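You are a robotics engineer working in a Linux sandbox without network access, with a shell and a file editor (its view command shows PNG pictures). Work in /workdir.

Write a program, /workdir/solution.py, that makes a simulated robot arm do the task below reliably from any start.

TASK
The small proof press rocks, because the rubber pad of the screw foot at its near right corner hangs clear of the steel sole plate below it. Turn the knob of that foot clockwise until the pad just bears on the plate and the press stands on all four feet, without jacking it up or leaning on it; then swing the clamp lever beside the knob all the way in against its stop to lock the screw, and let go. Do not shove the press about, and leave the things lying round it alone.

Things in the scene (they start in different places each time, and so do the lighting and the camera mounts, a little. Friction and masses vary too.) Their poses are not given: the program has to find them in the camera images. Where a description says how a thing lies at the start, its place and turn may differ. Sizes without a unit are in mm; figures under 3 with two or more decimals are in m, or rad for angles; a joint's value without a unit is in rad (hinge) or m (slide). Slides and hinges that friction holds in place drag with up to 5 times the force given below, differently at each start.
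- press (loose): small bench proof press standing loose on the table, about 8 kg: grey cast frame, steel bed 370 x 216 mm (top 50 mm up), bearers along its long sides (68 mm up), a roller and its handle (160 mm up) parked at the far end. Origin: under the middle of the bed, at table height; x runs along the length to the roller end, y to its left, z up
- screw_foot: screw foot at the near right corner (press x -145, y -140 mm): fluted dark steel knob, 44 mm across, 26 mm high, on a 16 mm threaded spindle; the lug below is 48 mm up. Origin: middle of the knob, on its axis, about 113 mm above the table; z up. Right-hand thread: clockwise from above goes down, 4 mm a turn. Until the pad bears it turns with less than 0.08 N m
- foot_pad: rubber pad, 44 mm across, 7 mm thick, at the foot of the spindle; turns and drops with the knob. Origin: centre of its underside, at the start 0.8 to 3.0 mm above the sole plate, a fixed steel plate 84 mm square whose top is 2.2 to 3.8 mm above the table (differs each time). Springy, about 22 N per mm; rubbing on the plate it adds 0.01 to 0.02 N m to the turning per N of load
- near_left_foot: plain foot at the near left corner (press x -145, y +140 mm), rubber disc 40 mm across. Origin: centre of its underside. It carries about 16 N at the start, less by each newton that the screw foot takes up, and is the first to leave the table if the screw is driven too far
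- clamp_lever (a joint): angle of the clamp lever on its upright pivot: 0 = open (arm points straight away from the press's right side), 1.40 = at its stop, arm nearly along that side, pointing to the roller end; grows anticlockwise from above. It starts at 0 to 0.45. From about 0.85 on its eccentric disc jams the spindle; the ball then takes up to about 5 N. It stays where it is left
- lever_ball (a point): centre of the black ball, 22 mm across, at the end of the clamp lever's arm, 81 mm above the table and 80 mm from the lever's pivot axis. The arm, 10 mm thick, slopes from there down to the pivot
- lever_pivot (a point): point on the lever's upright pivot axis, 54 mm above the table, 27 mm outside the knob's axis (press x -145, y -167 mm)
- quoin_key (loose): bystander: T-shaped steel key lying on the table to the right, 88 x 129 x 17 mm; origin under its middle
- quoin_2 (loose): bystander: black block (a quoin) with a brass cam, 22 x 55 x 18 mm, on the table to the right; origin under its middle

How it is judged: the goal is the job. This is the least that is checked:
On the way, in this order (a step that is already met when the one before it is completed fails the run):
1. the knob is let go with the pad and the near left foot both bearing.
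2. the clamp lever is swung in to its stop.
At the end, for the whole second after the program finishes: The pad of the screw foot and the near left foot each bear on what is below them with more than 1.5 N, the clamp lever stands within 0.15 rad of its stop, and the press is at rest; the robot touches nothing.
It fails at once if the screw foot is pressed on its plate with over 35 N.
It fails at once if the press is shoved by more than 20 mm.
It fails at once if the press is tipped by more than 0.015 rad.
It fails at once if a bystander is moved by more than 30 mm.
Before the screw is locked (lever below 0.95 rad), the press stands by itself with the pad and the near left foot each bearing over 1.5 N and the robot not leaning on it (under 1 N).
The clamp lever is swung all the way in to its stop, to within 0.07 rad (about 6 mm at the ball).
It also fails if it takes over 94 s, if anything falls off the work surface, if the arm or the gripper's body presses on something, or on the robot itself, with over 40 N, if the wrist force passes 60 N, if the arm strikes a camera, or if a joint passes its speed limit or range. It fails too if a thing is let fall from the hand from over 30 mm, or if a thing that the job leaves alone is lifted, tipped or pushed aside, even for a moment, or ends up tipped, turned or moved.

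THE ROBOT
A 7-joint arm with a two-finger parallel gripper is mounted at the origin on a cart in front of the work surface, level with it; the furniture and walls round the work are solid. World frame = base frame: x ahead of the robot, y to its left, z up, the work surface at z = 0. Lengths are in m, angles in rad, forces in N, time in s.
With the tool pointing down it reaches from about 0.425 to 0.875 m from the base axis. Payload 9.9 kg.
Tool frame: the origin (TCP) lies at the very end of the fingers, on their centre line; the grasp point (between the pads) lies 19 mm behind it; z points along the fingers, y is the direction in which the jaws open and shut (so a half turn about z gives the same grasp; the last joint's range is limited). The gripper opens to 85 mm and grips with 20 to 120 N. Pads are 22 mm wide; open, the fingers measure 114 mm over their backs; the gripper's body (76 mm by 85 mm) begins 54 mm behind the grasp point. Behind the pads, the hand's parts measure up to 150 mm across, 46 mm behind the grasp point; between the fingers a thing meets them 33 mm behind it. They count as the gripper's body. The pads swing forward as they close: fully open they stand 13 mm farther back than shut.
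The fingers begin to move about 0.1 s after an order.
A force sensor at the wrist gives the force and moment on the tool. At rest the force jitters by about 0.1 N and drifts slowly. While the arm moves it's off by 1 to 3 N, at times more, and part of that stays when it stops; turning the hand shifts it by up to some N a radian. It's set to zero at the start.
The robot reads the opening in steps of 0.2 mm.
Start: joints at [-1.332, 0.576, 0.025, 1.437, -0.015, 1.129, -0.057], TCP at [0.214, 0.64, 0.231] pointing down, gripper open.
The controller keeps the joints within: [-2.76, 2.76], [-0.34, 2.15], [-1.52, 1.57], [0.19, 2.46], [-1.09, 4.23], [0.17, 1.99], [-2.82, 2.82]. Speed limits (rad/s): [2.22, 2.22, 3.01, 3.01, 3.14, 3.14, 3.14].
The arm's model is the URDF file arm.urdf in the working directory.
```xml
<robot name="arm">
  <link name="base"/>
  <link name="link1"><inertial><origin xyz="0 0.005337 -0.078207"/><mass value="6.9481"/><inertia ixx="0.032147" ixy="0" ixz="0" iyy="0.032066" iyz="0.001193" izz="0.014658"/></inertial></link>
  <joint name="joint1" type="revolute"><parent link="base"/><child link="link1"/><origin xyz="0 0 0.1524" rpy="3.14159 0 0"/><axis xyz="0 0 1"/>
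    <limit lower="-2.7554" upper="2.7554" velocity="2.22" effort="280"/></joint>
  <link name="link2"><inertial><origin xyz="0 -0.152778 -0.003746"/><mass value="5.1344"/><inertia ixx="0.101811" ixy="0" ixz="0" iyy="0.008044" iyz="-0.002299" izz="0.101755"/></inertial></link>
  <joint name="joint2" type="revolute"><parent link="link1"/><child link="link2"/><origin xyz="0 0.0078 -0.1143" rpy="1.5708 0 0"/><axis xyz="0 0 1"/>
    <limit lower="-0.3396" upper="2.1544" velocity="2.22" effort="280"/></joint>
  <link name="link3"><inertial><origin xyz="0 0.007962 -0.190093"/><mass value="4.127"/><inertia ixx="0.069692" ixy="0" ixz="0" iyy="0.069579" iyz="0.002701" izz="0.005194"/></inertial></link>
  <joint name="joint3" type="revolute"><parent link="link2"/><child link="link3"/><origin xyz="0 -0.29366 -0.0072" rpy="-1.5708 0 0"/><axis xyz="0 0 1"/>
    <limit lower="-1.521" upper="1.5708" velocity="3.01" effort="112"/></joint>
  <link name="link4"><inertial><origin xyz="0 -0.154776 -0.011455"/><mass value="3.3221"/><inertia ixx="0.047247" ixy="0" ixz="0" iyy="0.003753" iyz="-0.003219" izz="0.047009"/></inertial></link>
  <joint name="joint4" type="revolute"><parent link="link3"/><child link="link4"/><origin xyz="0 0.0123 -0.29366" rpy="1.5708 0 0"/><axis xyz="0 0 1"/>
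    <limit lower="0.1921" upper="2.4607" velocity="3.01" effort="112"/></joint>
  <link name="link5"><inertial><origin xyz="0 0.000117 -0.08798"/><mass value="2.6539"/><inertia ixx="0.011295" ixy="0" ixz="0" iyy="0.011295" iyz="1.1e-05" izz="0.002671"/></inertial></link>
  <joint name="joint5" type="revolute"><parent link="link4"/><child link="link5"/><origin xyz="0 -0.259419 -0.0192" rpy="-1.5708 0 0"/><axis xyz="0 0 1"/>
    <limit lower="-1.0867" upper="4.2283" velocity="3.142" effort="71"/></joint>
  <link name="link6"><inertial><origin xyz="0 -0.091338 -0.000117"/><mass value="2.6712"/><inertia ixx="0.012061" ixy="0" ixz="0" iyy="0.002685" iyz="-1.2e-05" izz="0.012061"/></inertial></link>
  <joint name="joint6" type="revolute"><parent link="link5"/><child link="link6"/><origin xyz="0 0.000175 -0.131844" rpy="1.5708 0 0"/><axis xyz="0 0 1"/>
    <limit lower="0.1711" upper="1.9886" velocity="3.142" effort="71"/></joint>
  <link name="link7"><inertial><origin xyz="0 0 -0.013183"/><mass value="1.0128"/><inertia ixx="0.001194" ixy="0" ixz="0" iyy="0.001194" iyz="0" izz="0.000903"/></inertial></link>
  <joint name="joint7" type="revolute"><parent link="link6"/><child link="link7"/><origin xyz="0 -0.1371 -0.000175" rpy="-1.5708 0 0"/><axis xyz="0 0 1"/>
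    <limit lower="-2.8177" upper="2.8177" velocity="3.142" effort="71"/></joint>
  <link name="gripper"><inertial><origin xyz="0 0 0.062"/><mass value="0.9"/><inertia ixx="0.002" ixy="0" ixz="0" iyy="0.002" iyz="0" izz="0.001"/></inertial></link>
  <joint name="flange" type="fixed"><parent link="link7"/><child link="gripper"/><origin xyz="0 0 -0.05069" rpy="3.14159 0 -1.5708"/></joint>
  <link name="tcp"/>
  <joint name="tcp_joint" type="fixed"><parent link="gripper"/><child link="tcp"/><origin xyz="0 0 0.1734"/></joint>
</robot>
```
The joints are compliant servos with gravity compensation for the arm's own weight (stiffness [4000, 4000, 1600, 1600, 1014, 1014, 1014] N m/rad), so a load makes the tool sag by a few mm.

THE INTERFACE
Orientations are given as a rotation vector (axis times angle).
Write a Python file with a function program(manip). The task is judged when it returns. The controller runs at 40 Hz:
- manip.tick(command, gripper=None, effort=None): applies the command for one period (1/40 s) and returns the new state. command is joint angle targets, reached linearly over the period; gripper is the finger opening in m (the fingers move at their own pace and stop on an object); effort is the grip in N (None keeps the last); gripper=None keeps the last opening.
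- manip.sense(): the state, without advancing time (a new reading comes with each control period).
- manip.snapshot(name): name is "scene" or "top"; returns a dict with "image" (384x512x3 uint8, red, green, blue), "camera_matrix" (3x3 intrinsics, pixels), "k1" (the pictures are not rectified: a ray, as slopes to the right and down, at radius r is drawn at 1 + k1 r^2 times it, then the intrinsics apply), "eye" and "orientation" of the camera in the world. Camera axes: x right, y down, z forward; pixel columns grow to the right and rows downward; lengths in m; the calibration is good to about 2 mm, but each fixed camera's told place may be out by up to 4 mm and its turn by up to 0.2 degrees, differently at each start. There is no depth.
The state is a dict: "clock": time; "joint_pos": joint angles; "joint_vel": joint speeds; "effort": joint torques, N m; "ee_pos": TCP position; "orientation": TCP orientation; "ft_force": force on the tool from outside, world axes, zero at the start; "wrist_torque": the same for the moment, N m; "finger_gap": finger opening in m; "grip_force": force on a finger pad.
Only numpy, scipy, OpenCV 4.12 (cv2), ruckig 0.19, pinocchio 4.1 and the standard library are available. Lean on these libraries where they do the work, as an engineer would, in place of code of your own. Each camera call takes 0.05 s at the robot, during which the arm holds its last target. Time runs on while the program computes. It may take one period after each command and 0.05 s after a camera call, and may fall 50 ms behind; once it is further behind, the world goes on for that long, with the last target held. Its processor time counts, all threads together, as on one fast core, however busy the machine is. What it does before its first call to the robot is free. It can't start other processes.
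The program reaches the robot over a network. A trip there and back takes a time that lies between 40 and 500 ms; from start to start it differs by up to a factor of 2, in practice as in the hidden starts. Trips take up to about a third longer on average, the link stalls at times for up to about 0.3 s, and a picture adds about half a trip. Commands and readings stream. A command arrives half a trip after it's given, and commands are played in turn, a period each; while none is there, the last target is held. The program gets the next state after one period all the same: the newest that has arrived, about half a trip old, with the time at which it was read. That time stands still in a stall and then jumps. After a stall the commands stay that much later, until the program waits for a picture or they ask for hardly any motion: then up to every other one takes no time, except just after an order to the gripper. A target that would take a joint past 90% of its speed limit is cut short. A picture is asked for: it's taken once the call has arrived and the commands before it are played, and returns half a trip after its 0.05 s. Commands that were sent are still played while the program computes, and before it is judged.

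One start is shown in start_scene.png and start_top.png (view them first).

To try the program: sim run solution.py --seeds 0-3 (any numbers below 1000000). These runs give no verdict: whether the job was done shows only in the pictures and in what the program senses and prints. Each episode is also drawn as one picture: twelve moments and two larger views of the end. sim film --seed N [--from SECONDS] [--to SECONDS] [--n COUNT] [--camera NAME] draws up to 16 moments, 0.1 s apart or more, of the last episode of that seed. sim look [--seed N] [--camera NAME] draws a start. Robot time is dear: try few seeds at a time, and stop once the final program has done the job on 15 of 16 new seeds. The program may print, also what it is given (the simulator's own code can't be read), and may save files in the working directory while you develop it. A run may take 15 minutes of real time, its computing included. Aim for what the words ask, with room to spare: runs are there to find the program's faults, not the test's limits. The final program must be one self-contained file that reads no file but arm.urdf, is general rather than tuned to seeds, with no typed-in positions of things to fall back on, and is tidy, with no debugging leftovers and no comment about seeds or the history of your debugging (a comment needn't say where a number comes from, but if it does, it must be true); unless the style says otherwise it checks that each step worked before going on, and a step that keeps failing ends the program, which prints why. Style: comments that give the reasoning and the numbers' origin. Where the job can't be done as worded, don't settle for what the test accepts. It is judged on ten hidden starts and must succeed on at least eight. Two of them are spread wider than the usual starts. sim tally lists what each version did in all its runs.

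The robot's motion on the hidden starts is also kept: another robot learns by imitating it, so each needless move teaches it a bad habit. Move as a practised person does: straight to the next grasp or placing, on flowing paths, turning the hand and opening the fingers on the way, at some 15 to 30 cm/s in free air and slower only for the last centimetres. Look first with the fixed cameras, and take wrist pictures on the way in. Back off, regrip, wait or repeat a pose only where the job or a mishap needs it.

View /workdir/start_scene.png

View /workdir/start_top.png

```bash
cd /workdir; ls -la; sim --help; sim run --help; sim look --help; sim film --help; nproc; python3 -c "import matplotlib"
```

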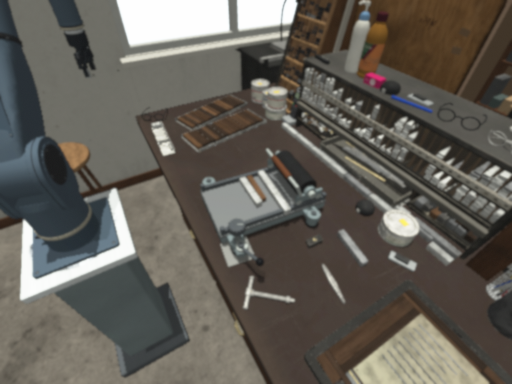

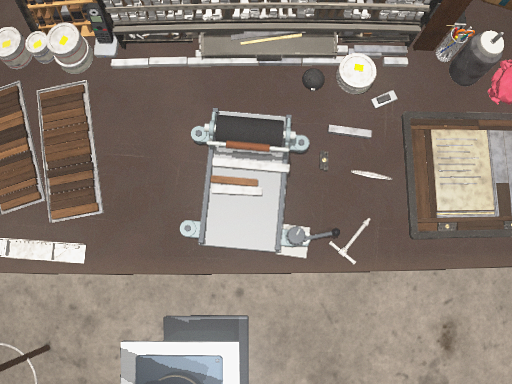

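```text
total 580
drwxr-xr-x  3 agent agent   4096 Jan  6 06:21 .
drwxr-xr-x 23 root  root    4096 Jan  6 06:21 ..
-rw-r--r--  1 agent agent   3472 Jan  1  1970 arm.urdf
drwxr-xr-x  2 agent agent   4096 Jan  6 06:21 pics
-rw-r--r--  1 agent agent 244843 Jan  1  1970 start_scene.png
-rw-r--r--  1 agent agent 330761 Jan  1  1970 start_top.png
usage: sim [-h] {run,look,film,tally} ...

positional arguments:
  {run,look,film,tally}

options:
  -h, --help            show this help message and exit
usage: sim run [-h] [--seeds SEEDS] [--film] program

positional arguments:
  program

options:
  -h, --help     show this help message and exit
  --seeds SEEDS
  --film
usage: sim look [-h] [--seed SEED] [--camera CAMERA]

options:
  -h, --help       show this help message and exit
  --seed SEED
  --camera CAMERA
usage: sim film [-h] [--seed SEED] [--from START] [--to STOP] [--n N]
                [--camera CAMERA]

options:
  -h, --help       show this help message and exit
  --seed SEED
  --from START
  --to STOP
  --n N
  --camera CAMERA
4
Traceback (most recent call last):
  File "<string>", line 1, in <module>
    import matplotlib
ModuleNotFoundError: No module named 'matplotlib'
```

```bash
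cd /workdir; ls pics; python3 -c "
import cv2,numpy as np
a=cv2.imread('start_top.png')[90:290,160:400];b=cv2.imread('start_scene.png')[130:330,160:400]
cv2.imwrite('z.png',np.hstack([cv2.resize(x,None,fx=4,fy=4,interpolation=cv2.INTER_CUBIC) for x in (a,b)]))"; sim look --seed 1; sim look --seed 2 --camera top; sim tally; ls pics
```

View /workdir/z.png

```text
picture: /workdir/pics/look_1.png
picture: /workdir/pics/look_2.png
no runs yet
look_1.png
look_2.png
```

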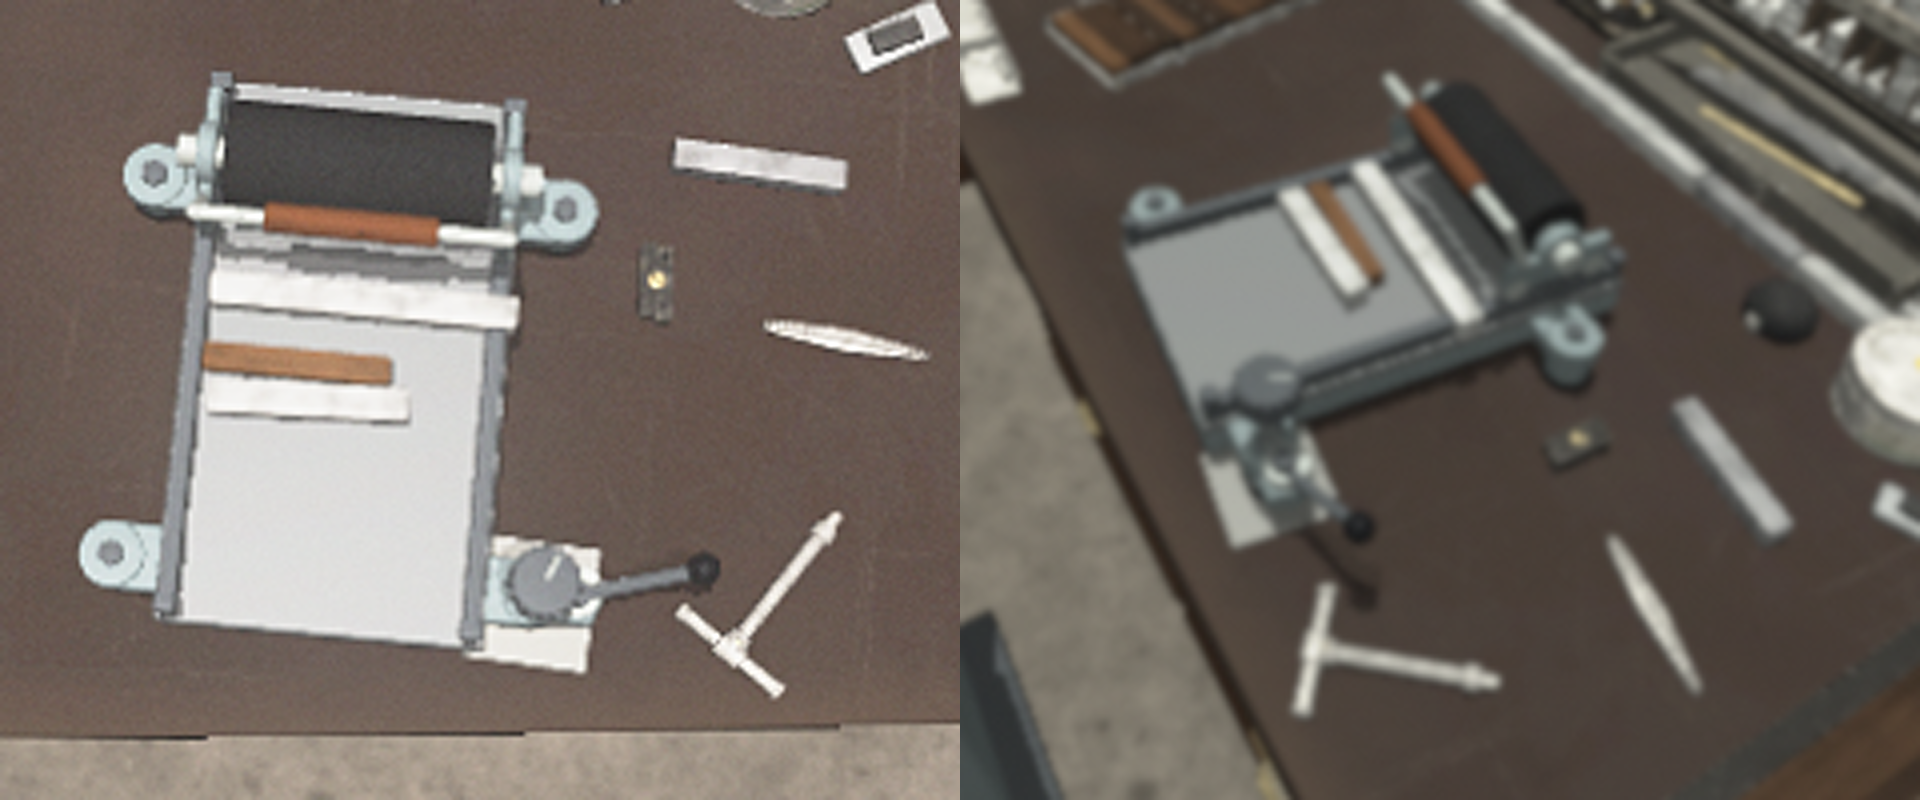

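View /workdir/pics/look_1.png

View /workdir/pics/look_2.png

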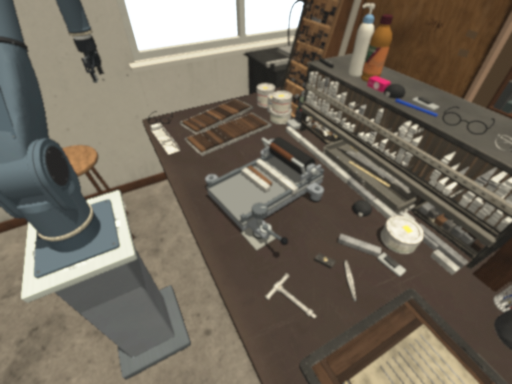

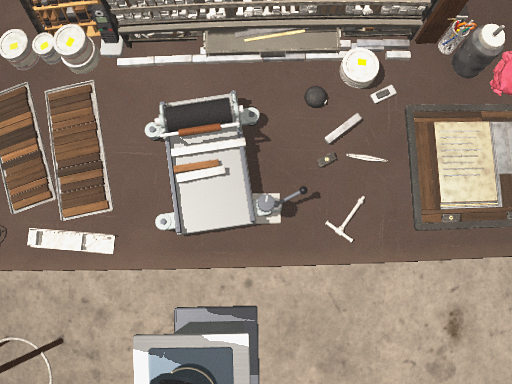

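```bash
cd /workdir; mkdir -p data dev; cat > dev/grab.py <<'E'
import numpy as np, pickle, time
def program(manip):
    s=manip.sense()
    d={n:manip.snapshot(n) for n in ("top","scene")}
    d['s']=s
    d['top2']=manip.snapshot("top")
    tag="%.5f"%abs(d['top']['eye'][0]*7+d['top']['eye'][1])
    pickle.dump(d,open(f"data/g_{tag}.pkl","wb"))
    print(tag,s, manip.sense()['clock'])
    for n in ("top","scene"): print(n,{k:np.round(v,4).tolist() for k,v in d[n].items() if k!='image'})
E
sim run dev/grab.py --seeds 0-5; ls data pics
```

```text
seed 0: ran (1.78 s)
  peaks (forces smoothed over 0.04 s; joint_speed as a share of its limit): {'wrist_N': 0.04, 'joint_speed': 0.0}
  printed:
    2.16789 {'clock': 0.0, 'joint_pos': array([-1.33181383,  0.57651748,  0.02486193,  1.43792324, -0.01500056,
            1.12896097, -0.056474  ]), 'joint_vel': array([-0.00147583, -0.00074504, -0.00143089, -0.00011046,  0.00065507,
            0.00268965,  0.000257  ]), 'effort': array([-8.75982836e-03, -7.65781270e+01,  2.25383613e+00, -2.85973616e+01,
            1.45570564e-02,  1.33006302e-02,  8.10970657e-03]), 'ee_pos': array([0.21397682, 0.63971542, 0.2304475 ]), 'orientation': array([-5.04730883e-01, -3.10061097e+00,  2.53740529e-03]), 'ft_force': array([0., 0., 0.]), 'wrist_torque': array([-0.00197271, -0.00127602, -0.00296727]), 'grip_force': 0.0, 'finger_gap': 0.085462} 0.45
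    top {'camera_matrix': [[511.1494, 0.0, 257.0729], [0.0, 511.1494, 192.0327], [0.0, 0.0, 1.0]], 'k1': -0.177, 'eye': [0.3353, -0.179, 1.3904], 'orientation': [-2.144, 2.135, -0.1727]}
    scene {'camera_matrix': [[265.5727, 0.0, 256.0942], [0.0, 265.5727, 193.2365], [0.0, 0.0, 1.0]], 'k1': -0.0206, 'eye': [0.2504, -0.7429, 0.6778], 'orientation': [-2.2861, 0.5788, -0.2117]}
seed 1: ran (1.74 s)
  peaks (forces smoothed over 0.04 s; joint_speed as a share of its limit): {'wrist_N': 0.04, 'joint_speed': 0.0}
  printed:
    2.17219 {'clock': 0.0, 'joint_pos': array([-1.33179712,  0.57653279,  0.02483864,  1.43790661, -0.01499584,
            1.12900516, -0.05650702]), 'joint_vel': array([-0.00124794, -0.00016629,  0.00154236,  0.00123772,  0.00085069,
            0.00150673,  0.00070347]), 'effort': array([-7.57597314e-03, -7.65693180e+01,  2.25807094e+00, -2.85868754e+01,
            2.24040082e-02,  1.66839061e-02,  7.97178121e-03]), 'ee_pos': array([0.21397384, 0.63970803, 0.23044258]), 'orientation': array([-5.04772160e-01, -3.10059147e+00,  2.60355550e-03]), 'ft_force': array([0., 0., 0.]), 'wrist_torque': array([ 0.00292813, -0.00669943,  0.0019821 ]), 'grip_force': 0.0, 'finger_gap': 0.085462} 0.4167
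    top {'camera_matrix': [[511.1494, 0.0, 257.0729], [0.0, 511.1494, 192.0327], [0.0, 0.0, 1.0]], 'k1': -0.177, 'eye': [0.3375, -0.1905, 1.3875], 'orientation': [-2.1345, 2.1752, -0.1522]}
    scene {'camera_matrix': [[265.5727, 0.0, 256.0942], [0.0, 265.5727, 193.2365], [0.0, 0.0, 1.0]], 'k1': -0.0206, 'eye': [0.2657, -0.7251, 0.6824], 'orientation': [-2.2834, 0.5762, -0.2409]}
seed 2: ran (1.76 s)
  peaks (forces smoothed over 0.04 s; joint_speed as a share of its limit): {'wrist_N': 0.04, 'joint_speed': 0.0}
  printed:
    2.05725 {'clock': 0.0, 'joint_pos': array([-1.33177464,  0.57653336,  0.02484938,  1.43792168, -0.01501401,
            1.12901856, -0.05649588]), 'joint_vel': array([ 0.00105404,  0.0004555 ,  0.00079368, -0.00124659,  0.00065831,
            0.00071156,  0.00022175]), 'effort': array([-8.91874622e-03, -7.65774036e+01,  2.24490519e+00, -2.85974577e+01,
            1.69703780e-02,  1.38984849e-02, -1.41862740e-03]), 'ee_pos': array([0.21398524, 0.63969052, 0.23043712]), 'orientation': array([-5.04813943e-01, -3.10057099e+00,  2.64693108e-03]), 'ft_force': array([0., 0., 0.]), 'wrist_torque': array([ 0.00073744,  0.00384727, -0.00209537]), 'grip_force': 0.0, 'finger_gap': 0.085462} 0.4417
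    top {'camera_matrix': [[511.1494, 0.0, 257.0729], [0.0, 511.1494, 192.0327], [0.0, 0.0, 1.0]], 'k1': -0.177, 'eye': [0.322, -0.1971, 1.4142], 'orientation': [-2.1077, 2.1705, -0.1599]}
    scene {'camera_matrix': [[265.5727, 0.0, 256.0942], [0.0, 265.5727, 193.2365], [0.0, 0.0, 1.0]], 'k1': -0.0206, 'eye': [0.2464, -0.7448, 0.6884], 'orientation': [-2.3016, 0.5607, -0.2378]}
seed 3: ran (1.64 s)
  peaks (forces smoothed over 0.04 s; joint_speed as a share of its limit): {'wrist_N': 0.04, 'joint_speed': 0.0}
  printed:
    2.16509 {'clock': 0.0, 'joint_pos': array([-1.33179084,  0.57653035,  0.0248327 ,  1.43791978, -0.01497336,
            1.12899635, -0.05649062]), 'joint_vel': array([ 2.40576135e-04,  7.63067284e-04, -4.47787435e-04, -8.83744685e-04,
           -9.67111765e-05, -6.24408905e-04,  1.85170905e-05]), 'effort': array([ 2.46921610e-05, -7.65736419e+01,  2.24950427e+00, -2.86055025e+01,
            1.67413598e-02,  1.90114537e-02,  9.81025867e-03]), 'ee_pos': array([0.21398075, 0.63970218, 0.23043944]), 'orientation': array([-5.04736794e-01, -3.10061421e+00,  2.60953868e-03]), 'ft_force': array([0., 0., 0.]), 'wrist_torque': array([-0.0019488 , -0.00270918, -0.00414281]), 'grip_force': 0.0, 'finger_gap': 0.085462} 0.325
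    top {'camera_matrix': [[511.1494, 0.0, 257.0729], [0.0, 511.1494, 192.0327], [0.0, 0.0, 1.0]], 'k1': -0.177, 'eye': [0.3375, -0.1976, 1.4095], 'orientation': [-2.1319, 2.1595, -0.1471]}
    scene {'camera_matrix': [[265.5727, 0.0, 256.0942], [0.0, 265.5727, 193.2365], [0.0, 0.0, 1.0]], 'k1': -0.0206, 'eye': [0.2553, -0.7335, 0.6925], 'orientation': [-2.2978, 0.5057, -0.2405]}
seed 4: ran (1.81 s)
  peaks (forces smoothed over 0.04 s; joint_speed as a share of its limit): {'wrist_N': 0.04, 'joint_speed': 0.0}
  printed:
    2.18315 {'clock': 0.0, 'joint_pos': array([-1.33179319,  0.57653349,  0.02484467,  1.43793318, -0.01499235,
            1.12899522, -0.05652686]), 'joint_vel': array([-3.68002748e-04, -7.91671669e-04, -8.55695753e-04,  2.57076921e-04,
            5.00985802e-04,  1.16354972e-05,  1.44764729e-05]), 'effort': array([-5.75748104e-03, -7.65845328e+01,  2.24628518e+00, -2.85958422e+01,
            1.27340332e-02,  2.54953636e-02, -3.55260827e-03]), 'ee_pos': array([0.21397827, 0.63969568, 0.23043287]), 'orientation': array([-5.04815881e-01, -3.10058918e+00,  2.63157185e-03]), 'ft_force': array([0., 0., 0.]), 'wrist_torque': array([ 0.00769493, -0.00552682,  0.00826348]), 'grip_force': 0.0, 'finger_gap': 0.085462} 0.4667
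    top {'camera_matrix': [[511.1494, 0.0, 257.0729], [0.0, 511.1494, 192.0327], [0.0, 0.0, 1.0]], 'k1': -0.177, 'eye': [0.3393, -0.192, 1.385], 'orientation': [-2.1071, 2.1735, -0.1798]}
    scene {'camera_matrix': [[265.5727, 0.0, 256.0942], [0.0, 265.5727, 193.2365], [0.0, 0.0, 1.0]], 'k1': -0.0206, 'eye': [0.262, -0.7221, 0.7023], 'orientation': [-2.3228, 0.5775, -0.2351]}
seed 5: ran (1.9 s)
  peaks (forces smoothed over 0.04 s; joint_speed as a share of its limit): {'wrist_N': 0.04, 'joint_speed': 0.0}
  printed:
    2.00023 {'clock': 0.0, 'joint_pos': array([-1.33178958,  0.57651578,  0.02484032,  1.43789431, -0.01498918,
            1.12897423, -0.05653192]), 'joint_vel': array([-0.0006818 , -0.00148105,  0.00033365, -0.00013476,  0.00059022,
           -0.0016417 , -0.00088907]), 'effort': array([-2.08326622e-03, -7.65866724e+01,  2.25435877e+00, -2.86095572e+01,
            1.11444270e-02,  1.17107823e-02,  1.17045292e-02]), 'ee_pos': array([0.2139864 , 0.63972324, 0.23045837]), 'orientation': array([-5.04822023e-01, -3.10059627e+00,  2.51049428e-03]), 'ft_force': array([0., 0., 0.]), 'wrist_torque': array([-0.00065031,  0.00174068,  0.00279032]), 'grip_force': 0.0, 'finger_gap': 0.085462} 0.575
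    top {'camera_matrix': [[511.1494, 0.0, 257.0729], [0.0, 511.1494, 192.0327], [0.0, 0.0, 1.0]], 'k1': -0.177, 'eye': [0.3131, -0.1914, 1.4144], 'orientation': [-2.1163, 2.1553, -0.1804]}
    scene {'camera_matrix': [[265.5727, 0.0, 256.0942], [0.0, 265.5727, 193.2365], [0.0, 0.0, 1.0]], 'k1': -0.0206, 'eye': [0.2564, -0.7165, 0.6799], 'orientation': [-2.256, 0.6056, -0.249]}
6 run
data:
g_2.00023.pkl
g_2.05725.pkl
g_2.16509.pkl
g_2.16789.pkl
g_2.17219.pkl
g_2.18315.pkl

pics:
look_1.png
look_2.png
```

```bash
cd /workdir; cat > dev/u.py <<'E'
import numpy as np, cv2, pickle, glob
from scipy.spatial.transform import Rotation as Rot
tags=["2.16789","2.17219","2.05725","2.16509","2.18315","2.00023"]
def load(i): return pickle.load(open(f"data/g_{tags[i]}.pkl","rb"))
def proj(c,P):
    R=Rot.from_rotvec(c['orientation']).as_matrix(); p=(np.asarray(P)-c['eye'])@R
    s=p[...,:2]/p[...,2:]; s=s*(1+c['k1']*(s**2).sum(-1,keepdims=True)); K=np.array(c['camera_matrix'])
    return s*[K[0,0],K[1,1]]+K[:2,2]
def ortho(c,z,x0=.35,x1=.95,y0=-.45,y1=.25,r=.001,pose=(0,0,0)):
    X,Y=np.meshgrid(np.arange(x1,x0,-r),np.arange(y1,y0,-r),indexing='ij')
    a=pose[2];W=np.stack([pose[0]+np.cos(a)*X-np.sin(a)*Y,pose[1]+np.sin(a)*X+np.cos(a)*Y,0*X+z],-1)
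    uv=proj(c,W).astype('f4')
    return cv2.remap(c['image'],uv[...,0],uv[...,1],cv2.INTER_CUBIC)[...,::-1].copy()
E
python3 -c "
import sys;sys.path.insert(0,'dev')
from u import *
im=[ortho(load(i)['top'],.05) for i in range(6)]
cv2.imwrite('z.png',np.vstack([np.hstack(im[:3]),np.hstack(im[3:])]))
im=[cv2.resize(load(i)['scene']['image'][130:310,170:370,::-1],None,fx=3.4,fy=3.4,interpolation=cv2.INTER_CUBIC) for i in range(6)]
cv2.imwrite('z2.png',np.vstack([np.hstack(im[:3]),np.hstack(im[3:])]))
"
```

View /workdir/z.png

View /workdir/z2.png

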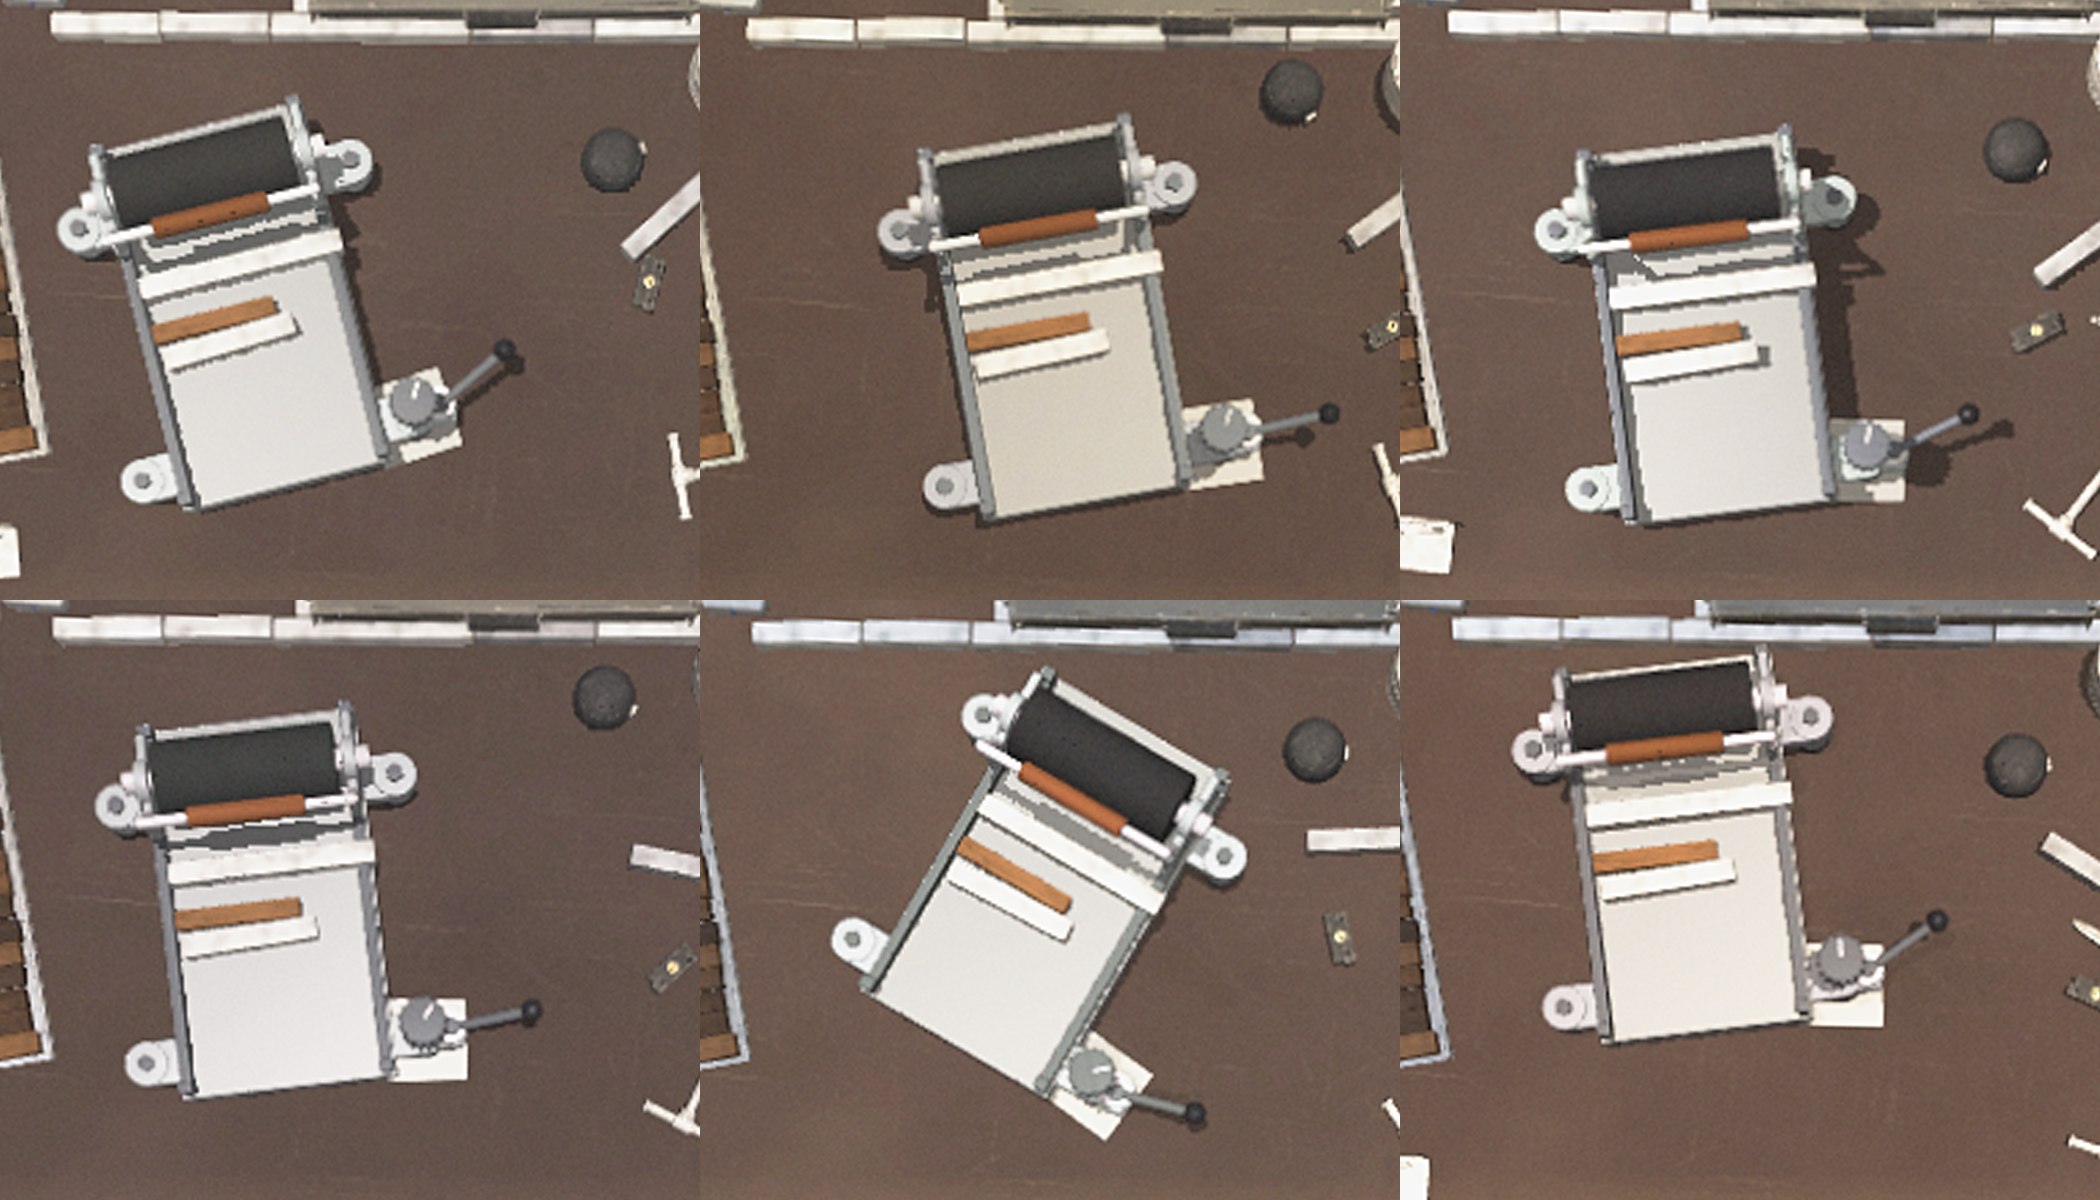

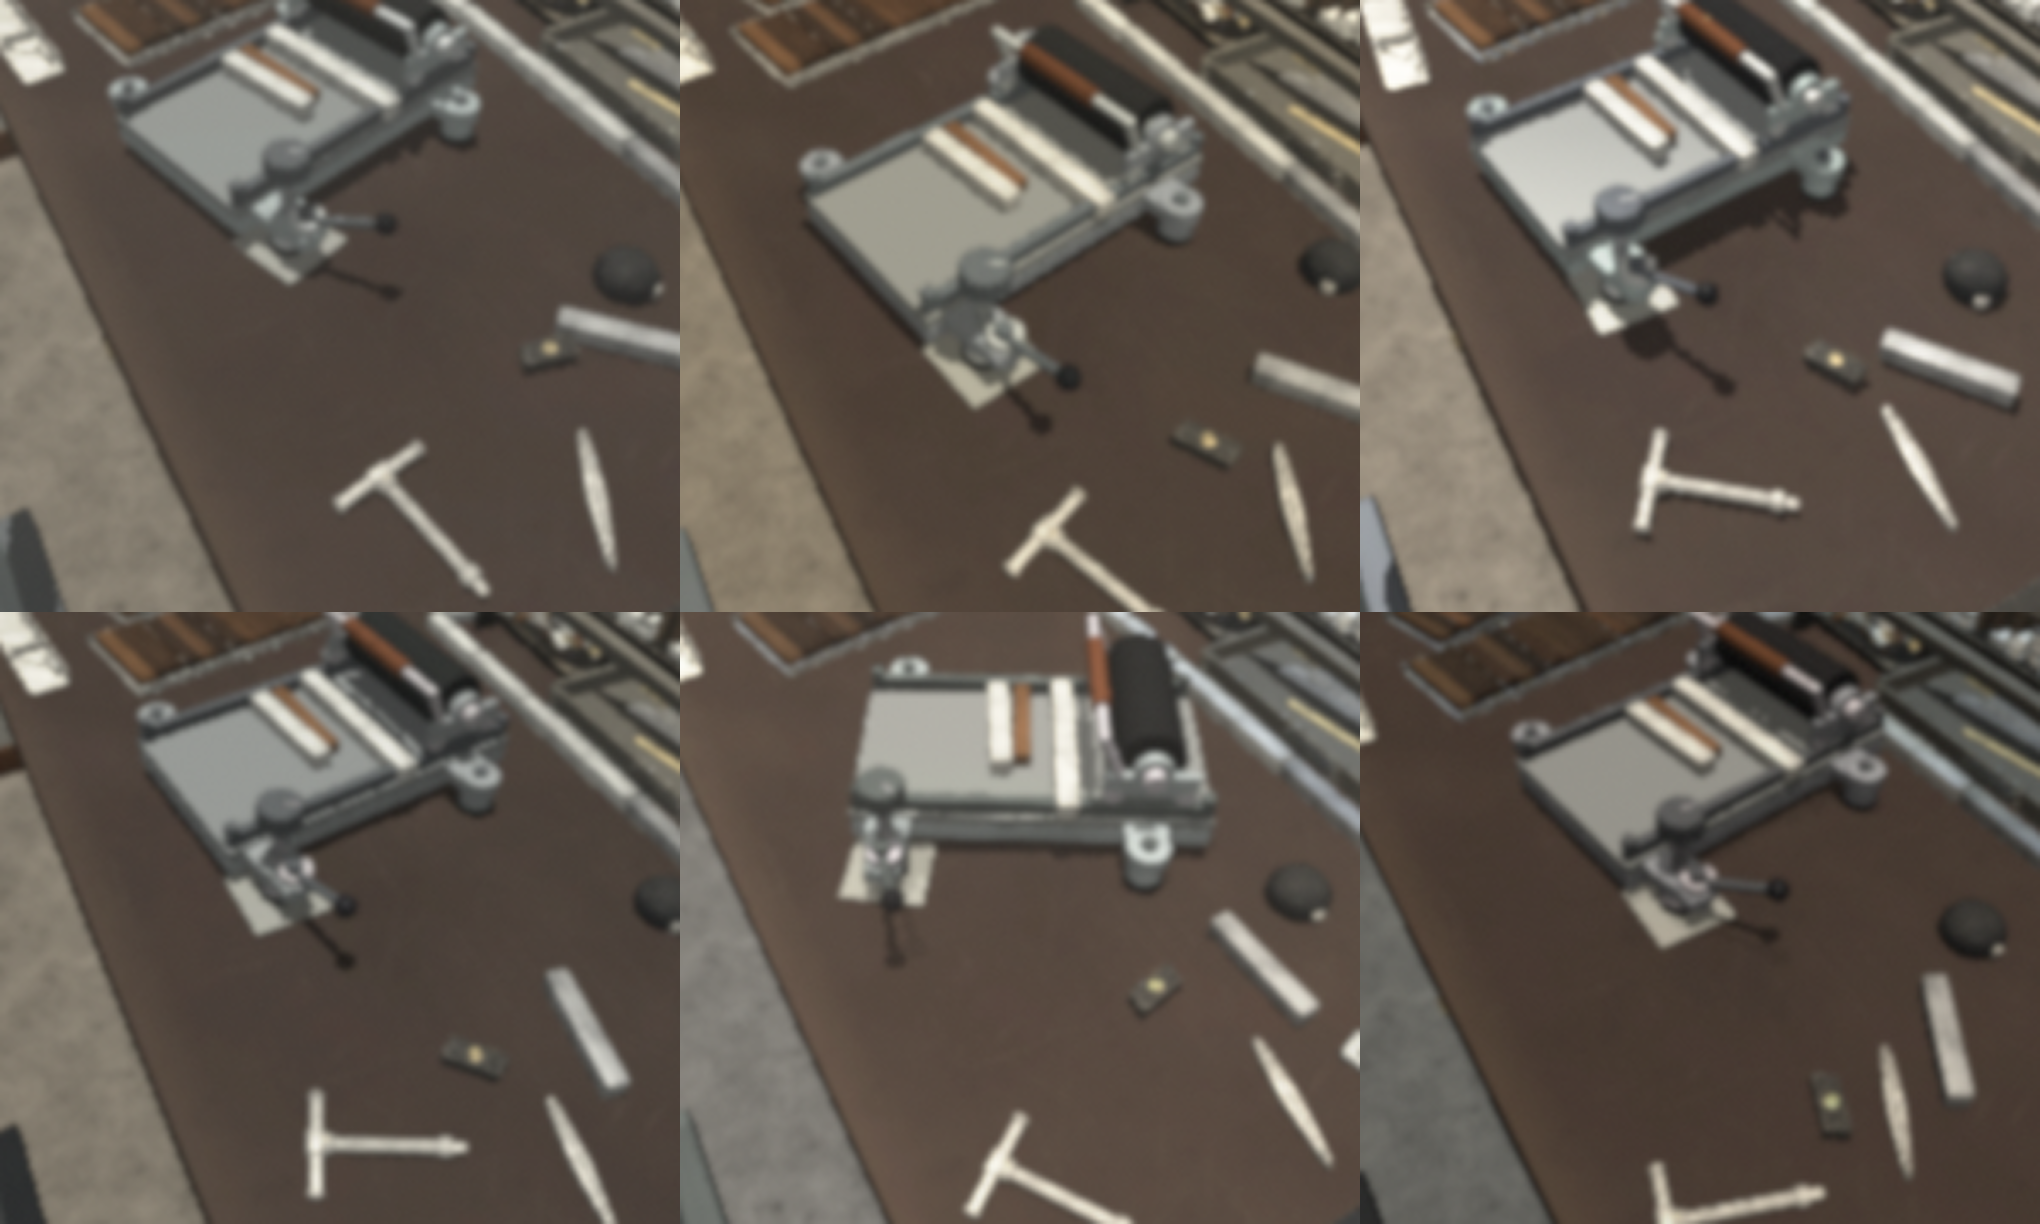

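```bash
cd /workdir; cat > dev/geo.py <<'E'
import sys;sys.path.insert(0,'dev')
from u import *
# rough bolt-head pixels read off the z=50 mm ortho mosaic: NL, FL, FR
px=[[(142,481),(80,229),(351,159)],[(245,486),(200,231),(475,183)],[(188,489),(157,231),(433,198)],[(147,463),(116,205),(394,172)],[(153,339),(283,115),(525,257)],[(164,407),(134,151),(410,117)]]
poses=[]
for p in px:
    W=np.array([[.95-v*.001,.25-u*.001] for u,v in p])
    d1=W[1]-W[0];d2=W[1]-W[2];print(np.linalg.norm(d1),np.linalg.norm(d2))
    a=(np.arctan2(d1[1],d1[0])+np.arctan2(d2[1],d2[0])-np.pi/2)/2
    R=np.array([[np.cos(a),-np.sin(a)],[np.sin(a),np.cos(a)]])
    M=np.array([[-.145,.14],[.115,.14],[.115,-.14]])
    poses.append([*(W-M@R.T).mean(0),a])
print(np.round(poses,4)); np.save('data/poses.npy',poses)
out=[]
for cam,z in (('top',.05),('top',.126),('scene',.05)):
    im=np.mean([ortho(load(i)[cam],z,-.25,.25,-.28,.2,.0007,poses[i]) for i in range(6)],0).astype('u1')
    for x in np.arange(-.2,.21,.05):
        v=int((.25-x)/.0007);cv2.line(im,(0,v),(20,v),(0,255,0));cv2.putText(im,"%d"%round(x*1000),(22,v+4),0,.4,(0,255,0))
        u=int((.2-x)/.0007);cv2.line(im,(u,700),(u,714),(0,255,0));cv2.putText(im,"%d"%round(x*1000),(u-10,695),0,.4,(0,255,0))
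    out.append(im)
cv2.imwrite('z.png',np.hstack(out))
E
python3 dev/geo.py
```

View /workdir/z.png

```text
0.25951493213300847 0.2798946230280246
0.258940147524481 0.27915766154630256
0.2598557292037257 0.2779658252375641
0.2598557292037256 0.2799517815624684
0.2589903473104741 0.28058510295452255
0.25775181861628055 0.27808631753468205
[[ 0.6443  0.0068  0.247 ]
 [ 0.6302 -0.1075  0.1737]
 [ 0.6214 -0.059   0.1193]
 [ 0.6474 -0.0187  0.1189]
 [ 0.665  -0.0964 -0.5282]
 [ 0.7024 -0.0357  0.1196]]
```

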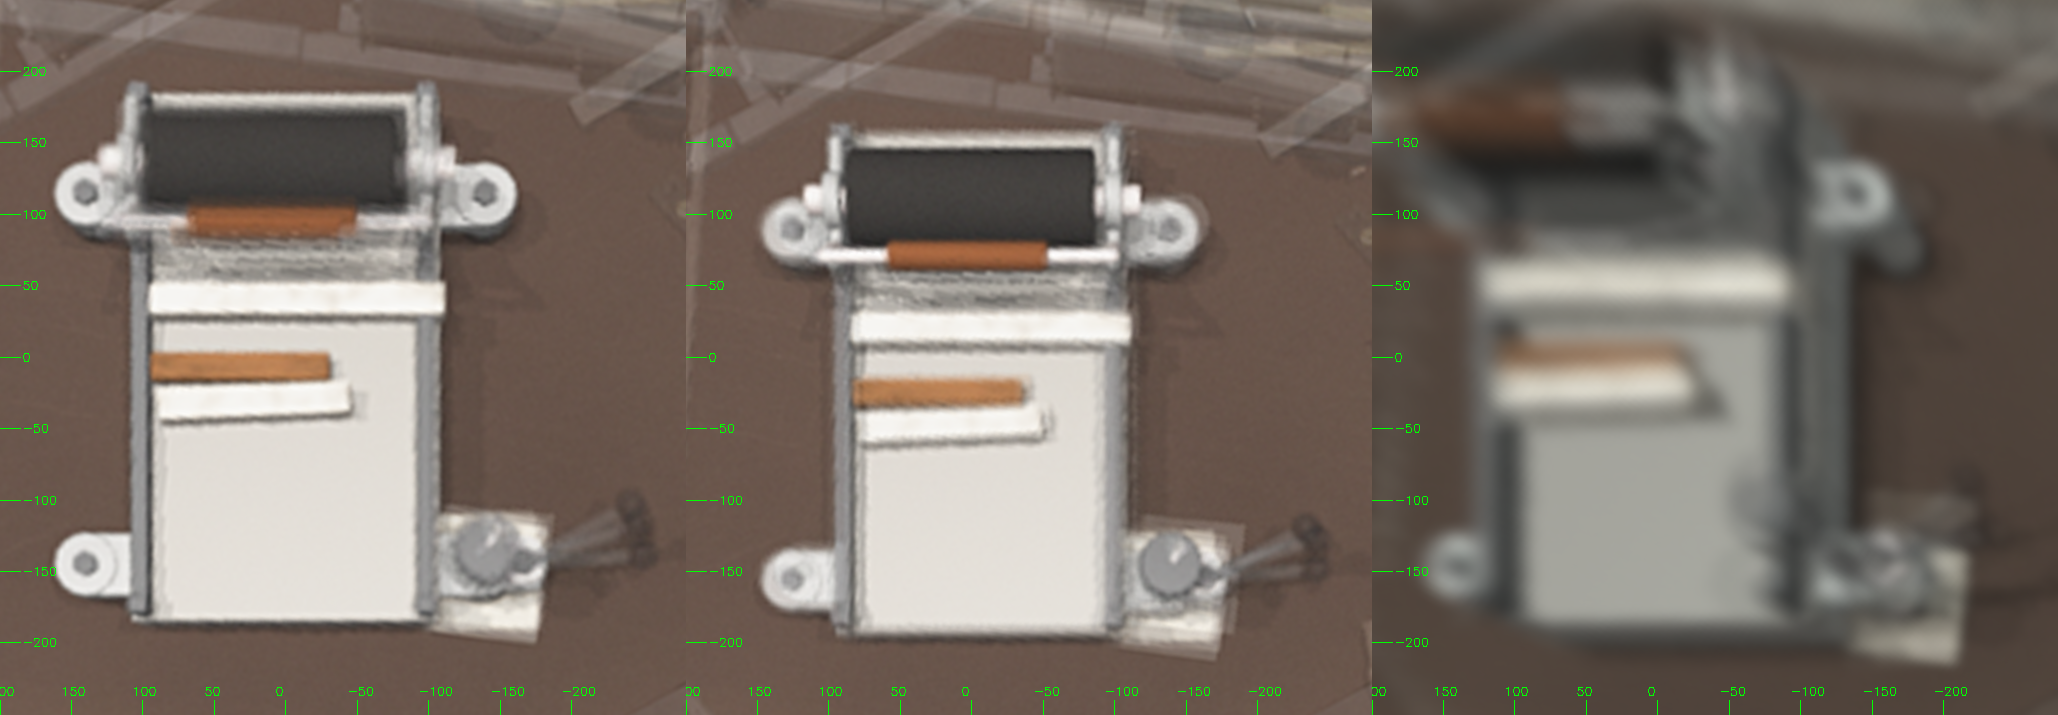

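```bash
cd /workdir; cat > dev/vis.py <<'E'
import cv2
import numpy as np
from scipy.optimize import minimize
from scipy.ndimage import map_coordinates
from scipy.spatial.transform import Rotation

KNOB_XY = np.array([-0.145, -0.140])
KNOB_WIDTH = 0.044
KNOB_TOP = 0.126
PIVOT_XY = np.array([-0.145, -0.167])
PIVOT_Z = 0.054
LEVER_LENGTH = 0.080
BALL_Z = 0.081
BALL_RADIUS = 0.011
BED_Z = 0.050
BOLTS_XY = np.array([[-0.145, 0.140], [0.115, 0.140], [0.115, -0.140]])

class Failure(Exception): pass

def rot2(angle):
    c, s = np.cos(angle), np.sin(angle)
    return np.array([[c, -s], [s, c]])


def ring(radii, count=16):
    """Points on circles about the origin."""
    a = np.linspace(0, 2 * np.pi, count, endpoint=False)
    return np.vstack([r * np.c_[np.cos(a), np.sin(a)] for r in radii])


class Picture:
    """A camera picture that is read at world points."""

    def __init__(self, shot):
        self.shot = shot
        self.axes = Rotation.from_rotvec(shot["orientation"]).as_matrix()
        # Blue sets the grey press off best against the brown table.  In its logarithm a
        # contrast is the same in shadow as in light.
        self.shade = np.log(shot["image"][..., 2].astype(np.float32) + 10)

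    def at(self, xy, z):
        z = np.broadcast_to(z, xy.shape[:-1])[..., None]
        ray = (np.concatenate([xy, z], -1) - self.shot["eye"]) @ self.axes
        slope = ray[..., :2] / ray[..., 2:]
        slope *= 1 + self.shot["k1"] * (slope ** 2).sum(-1, keepdims=True)
        k = np.asarray(self.shot["camera_matrix"])
        uv = slope @ k[:2, :2].T + k[:2, 2]
        return map_coordinates(self.shade, [uv[..., 1], uv[..., 0]], order=1, mode="nearest")


def find_press(picture):
    """Origin and heading of the press, from the bolt heads on its three plain feet."""
    # Plan view, at the height of the lugs, of everything ahead that the arm could reach.
    cell = 0.003
    xs, ys = np.arange(0.30, 1.05, cell), np.arange(-0.55, 0.55, cell)
    plan = picture.at(np.stack(np.meshgrid(xs, ys, indexing="ij"), -1), BED_Z)
    radius = cell * np.hypot(*np.mgrid[-9:10, -9:10])
    lug = np.select([radius < 0.008, radius < 0.021], [0.4, 1.0], 0.0).astype(np.float32)
    likeness = np.pad(cv2.matchTemplate(plan, lug, cv2.TM_CCOEFF_NORMED), 9)
    likeness = cv2.dilate(likeness, np.ones((3, 3), np.uint8))

    def shifted(offset):
        i, j = np.rint(offset / cell)
        return cv2.warpAffine(likeness, np.float32([[1, 0, -j], [0, 1, -i]]),
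                              likeness.shape[::-1], flags=cv2.INTER_NEAREST)

    best, pose = -np.inf, None
    for heading in np.arange(-1.2, 1.2, 0.03):
        score = sum(shifted(bolt) for bolt in BOLTS_XY @ rot2(heading).T)
        i, j = np.unravel_index(score.argmax(), score.shape)
        if score[i, j] > best:
            best, pose = score[i, j], np.array([xs[i], ys[j], heading])

    head, collar = ring([0.002, 0.004, 0.006]), ring([0.012, 0.015, 0.018])
    def contrasts(p):
        def mean(points):
            return picture.at(p[:2] + (BOLTS_XY[:, None] + points) @ rot2(p[2]).T, BED_Z).mean(1)
        return mean(collar) - mean(head)

    simplex = pose + np.vstack([np.zeros(3), np.diag([0.003, 0.003, 0.015])])
    pose = minimize(lambda p: -contrasts(p).sum(), pose, method="Nelder-Mead",
                    options=dict(initial_simplex=simplex, xatol=1e-4, fatol=1e-3)).x
    return pose, best/3, contrasts(pose)


def find_lever(picture, pose):
    pivot = pose[:2] + rot2(pose[2]) @ PIVOT_XY
    angles = np.arange(-0.2, 0.8, 0.01)
    turns = np.array([rot2(pose[2] - np.pi / 2 + a).T for a in angles])
    def read(points, z):
        return picture.at(pivot + points @ turns, z)
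    centre = np.array([LEVER_LENGTH, 0])
    ball = read(centre + ring([0.003, 0.006, 0.009]), BALL_Z).mean(1)
    round_it = np.median(read(centre + ring([0.015]), BALL_Z), 1)
    along = np.linspace(0.030, 0.064, 10)
    height = PIVOT_Z + (BALL_Z - PIVOT_Z) * along / LEVER_LENGTH
    arm, left, right = (read(np.c_[along, np.full(10, side)], height) for side in (0, 0.009, -0.009))
    ridge = np.clip(arm - (left + right) / 2, 0, 0.5).mean(1)
    score = round_it - ball + ridge
    k=score.argmax()
    return angles[k], (round_it-ball)[k], ridge[k], score[abs(angles-angles[k])>.2].max()
E
cat > dev/tv.py <<'E'
import sys,time;sys.path.insert(0,'dev')
from u import *
from vis import *
shots=[load(i)['top'] for i in range(6)]
for f in sorted(glob.glob('data/top_*.png')):
    c=dict(shots[0]);c['image']=cv2.imread(f)[...,::-1];c['eye']=np.array([.33,-.19,1.4]);c['orientation']=np.array([-2.124,2.161,-.165]);shots.append(c)
T=[]
for c in shots:
    t=time.process_time();P=Picture(c);p,b,k=find_press(P);l=find_lever(P,p)
    print(np.round(p,4),round(b,2),k.round(2),np.round(l,2),round(time.process_time()-t,3))
    im=cv2.resize(c['image'][...,::-1],None,fx=4,fy=4,interpolation=cv2.INTER_CUBIC)
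    W=lambda xy:p[:2]+np.asarray(xy)@rot2(p[2]).T
    def circ(xy,z,r):
        for q in ring([r],20): cv2.circle(im,tuple(np.rint(proj(c,[*(W(xy)+q),z])*4+1.5).astype(int).tolist()),1,(0,255,0),-1)
    circ(KNOB_XY,.126,.022);circ(PIVOT_XY+.08*np.array([np.sin(l[0]),-np.cos(l[0])]),.081,.011)
    u,v=(proj(c,[*W(PIVOT_XY+[0,-.03]),.1])*4).astype(int);T.append(im[v-120:v+120,u-130:u+130])
while len(T)%8:T.append(T[0]*0)
cv2.imwrite('z.png',np.vstack([np.hstack(T[i:i+8]) for i in range(0,len(T),8)]))
E
for s in $(seq 100 133); do sim look --seed $s --camera top >/dev/null; mv pics/look_$s.png data/top_$s.png; done; python3 dev/tv.py
```

View /workdir/z.png

```text
[0.6436 0.0059 0.2454] 0.63 [0.45 0.46 0.36] [0.43 0.23 0.5  0.37] 0.172
[ 0.6298 -0.1058  0.1762] 0.64 [0.33 0.26 0.36] [0.03 0.29 0.5  0.05] 0.16
[ 0.6219 -0.0609  0.126 ] 0.61 [0.43 0.41 0.58] [0.28 0.25 0.5  0.25] 0.155
[ 0.6457 -0.0182  0.1126] 0.66 [0.43 0.47 0.47] [0.07 0.11 0.5  0.14] 0.135
[ 0.6649 -0.0961 -0.5314] 0.66 [0.49 0.49 0.48] [0.25 0.2  0.5  0.12] 0.153
[ 0.7026 -0.0353  0.1197] 0.64 [0.47 0.45 0.48] [0.46 0.26 0.5  0.09] 0.15
mv: cannot stat 'pics/look_100.png': No such file or directory
mv: cannot stat 'pics/look_101.png': No such file or directory
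mv: cannot stat 'pics/look_102.png': No such file or directory
mv: cannot stat 'pics/look_103.png': No such file or directory
mv: cannot stat 'pics/look_104.png': No such file or directory
mv: cannot stat 'pics/look_105.png': No such file or directory
mv: cannot stat 'pics/look_106.png': No such file or directory
mv: cannot stat 'pics/look_107.png': No such file or directory
mv: cannot stat 'pics/look_108.png': No such file or directory
mv: cannot stat 'pics/look_109.png': No such file or directory
mv: cannot stat 'pics/look_110.png': No such file or directory
mv: cannot stat 'pics/look_111.png': No such file or directory
mv: cannot stat 'pics/look_112.png': No such file or directory
mv: cannot stat 'pics/look_113.png': No such file or directory
mv: cannot stat 'pics/look_114.png': No such file or directory
mv: cannot stat 'pics/look_115.png': No such file or directory
mv: cannot stat 'pics/look_116.png': No such file or directory
mv: cannot stat 'pics/look_117.png': No such file or directory
mv: cannot stat 'pics/look_118.png': No such file or directory
mv: cannot stat 'pics/look_119.png': No such file or directory
mv: cannot stat 'pics/look_120.png': No such file or directory
mv: cannot stat 'pics/look_121.png': No such file or directory
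mv: cannot stat 'pics/look_122.png': No such file or directory
mv: cannot stat 'pics/look_123.png': No such file or directory
mv: cannot stat 'pics/look_124.png': No such file or directory
mv: cannot stat 'pics/look_125.png': No such file or directory
mv: cannot stat 'pics/look_126.png': No such file or directory
mv: cannot stat 'pics/look_127.png': No such file or directory
mv: cannot stat 'pics/look_128.png': No such file or directory
mv: cannot stat 'pics/look_129.png': No such file or directory
mv: cannot stat 'pics/look_130.png': No such file or directory
mv: cannot stat 'pics/look_131.png': No such file or directory
mv: cannot stat 'pics/look_132.png': No such file or directory
mv: cannot stat 'pics/look_133.png': No such file or directory
```

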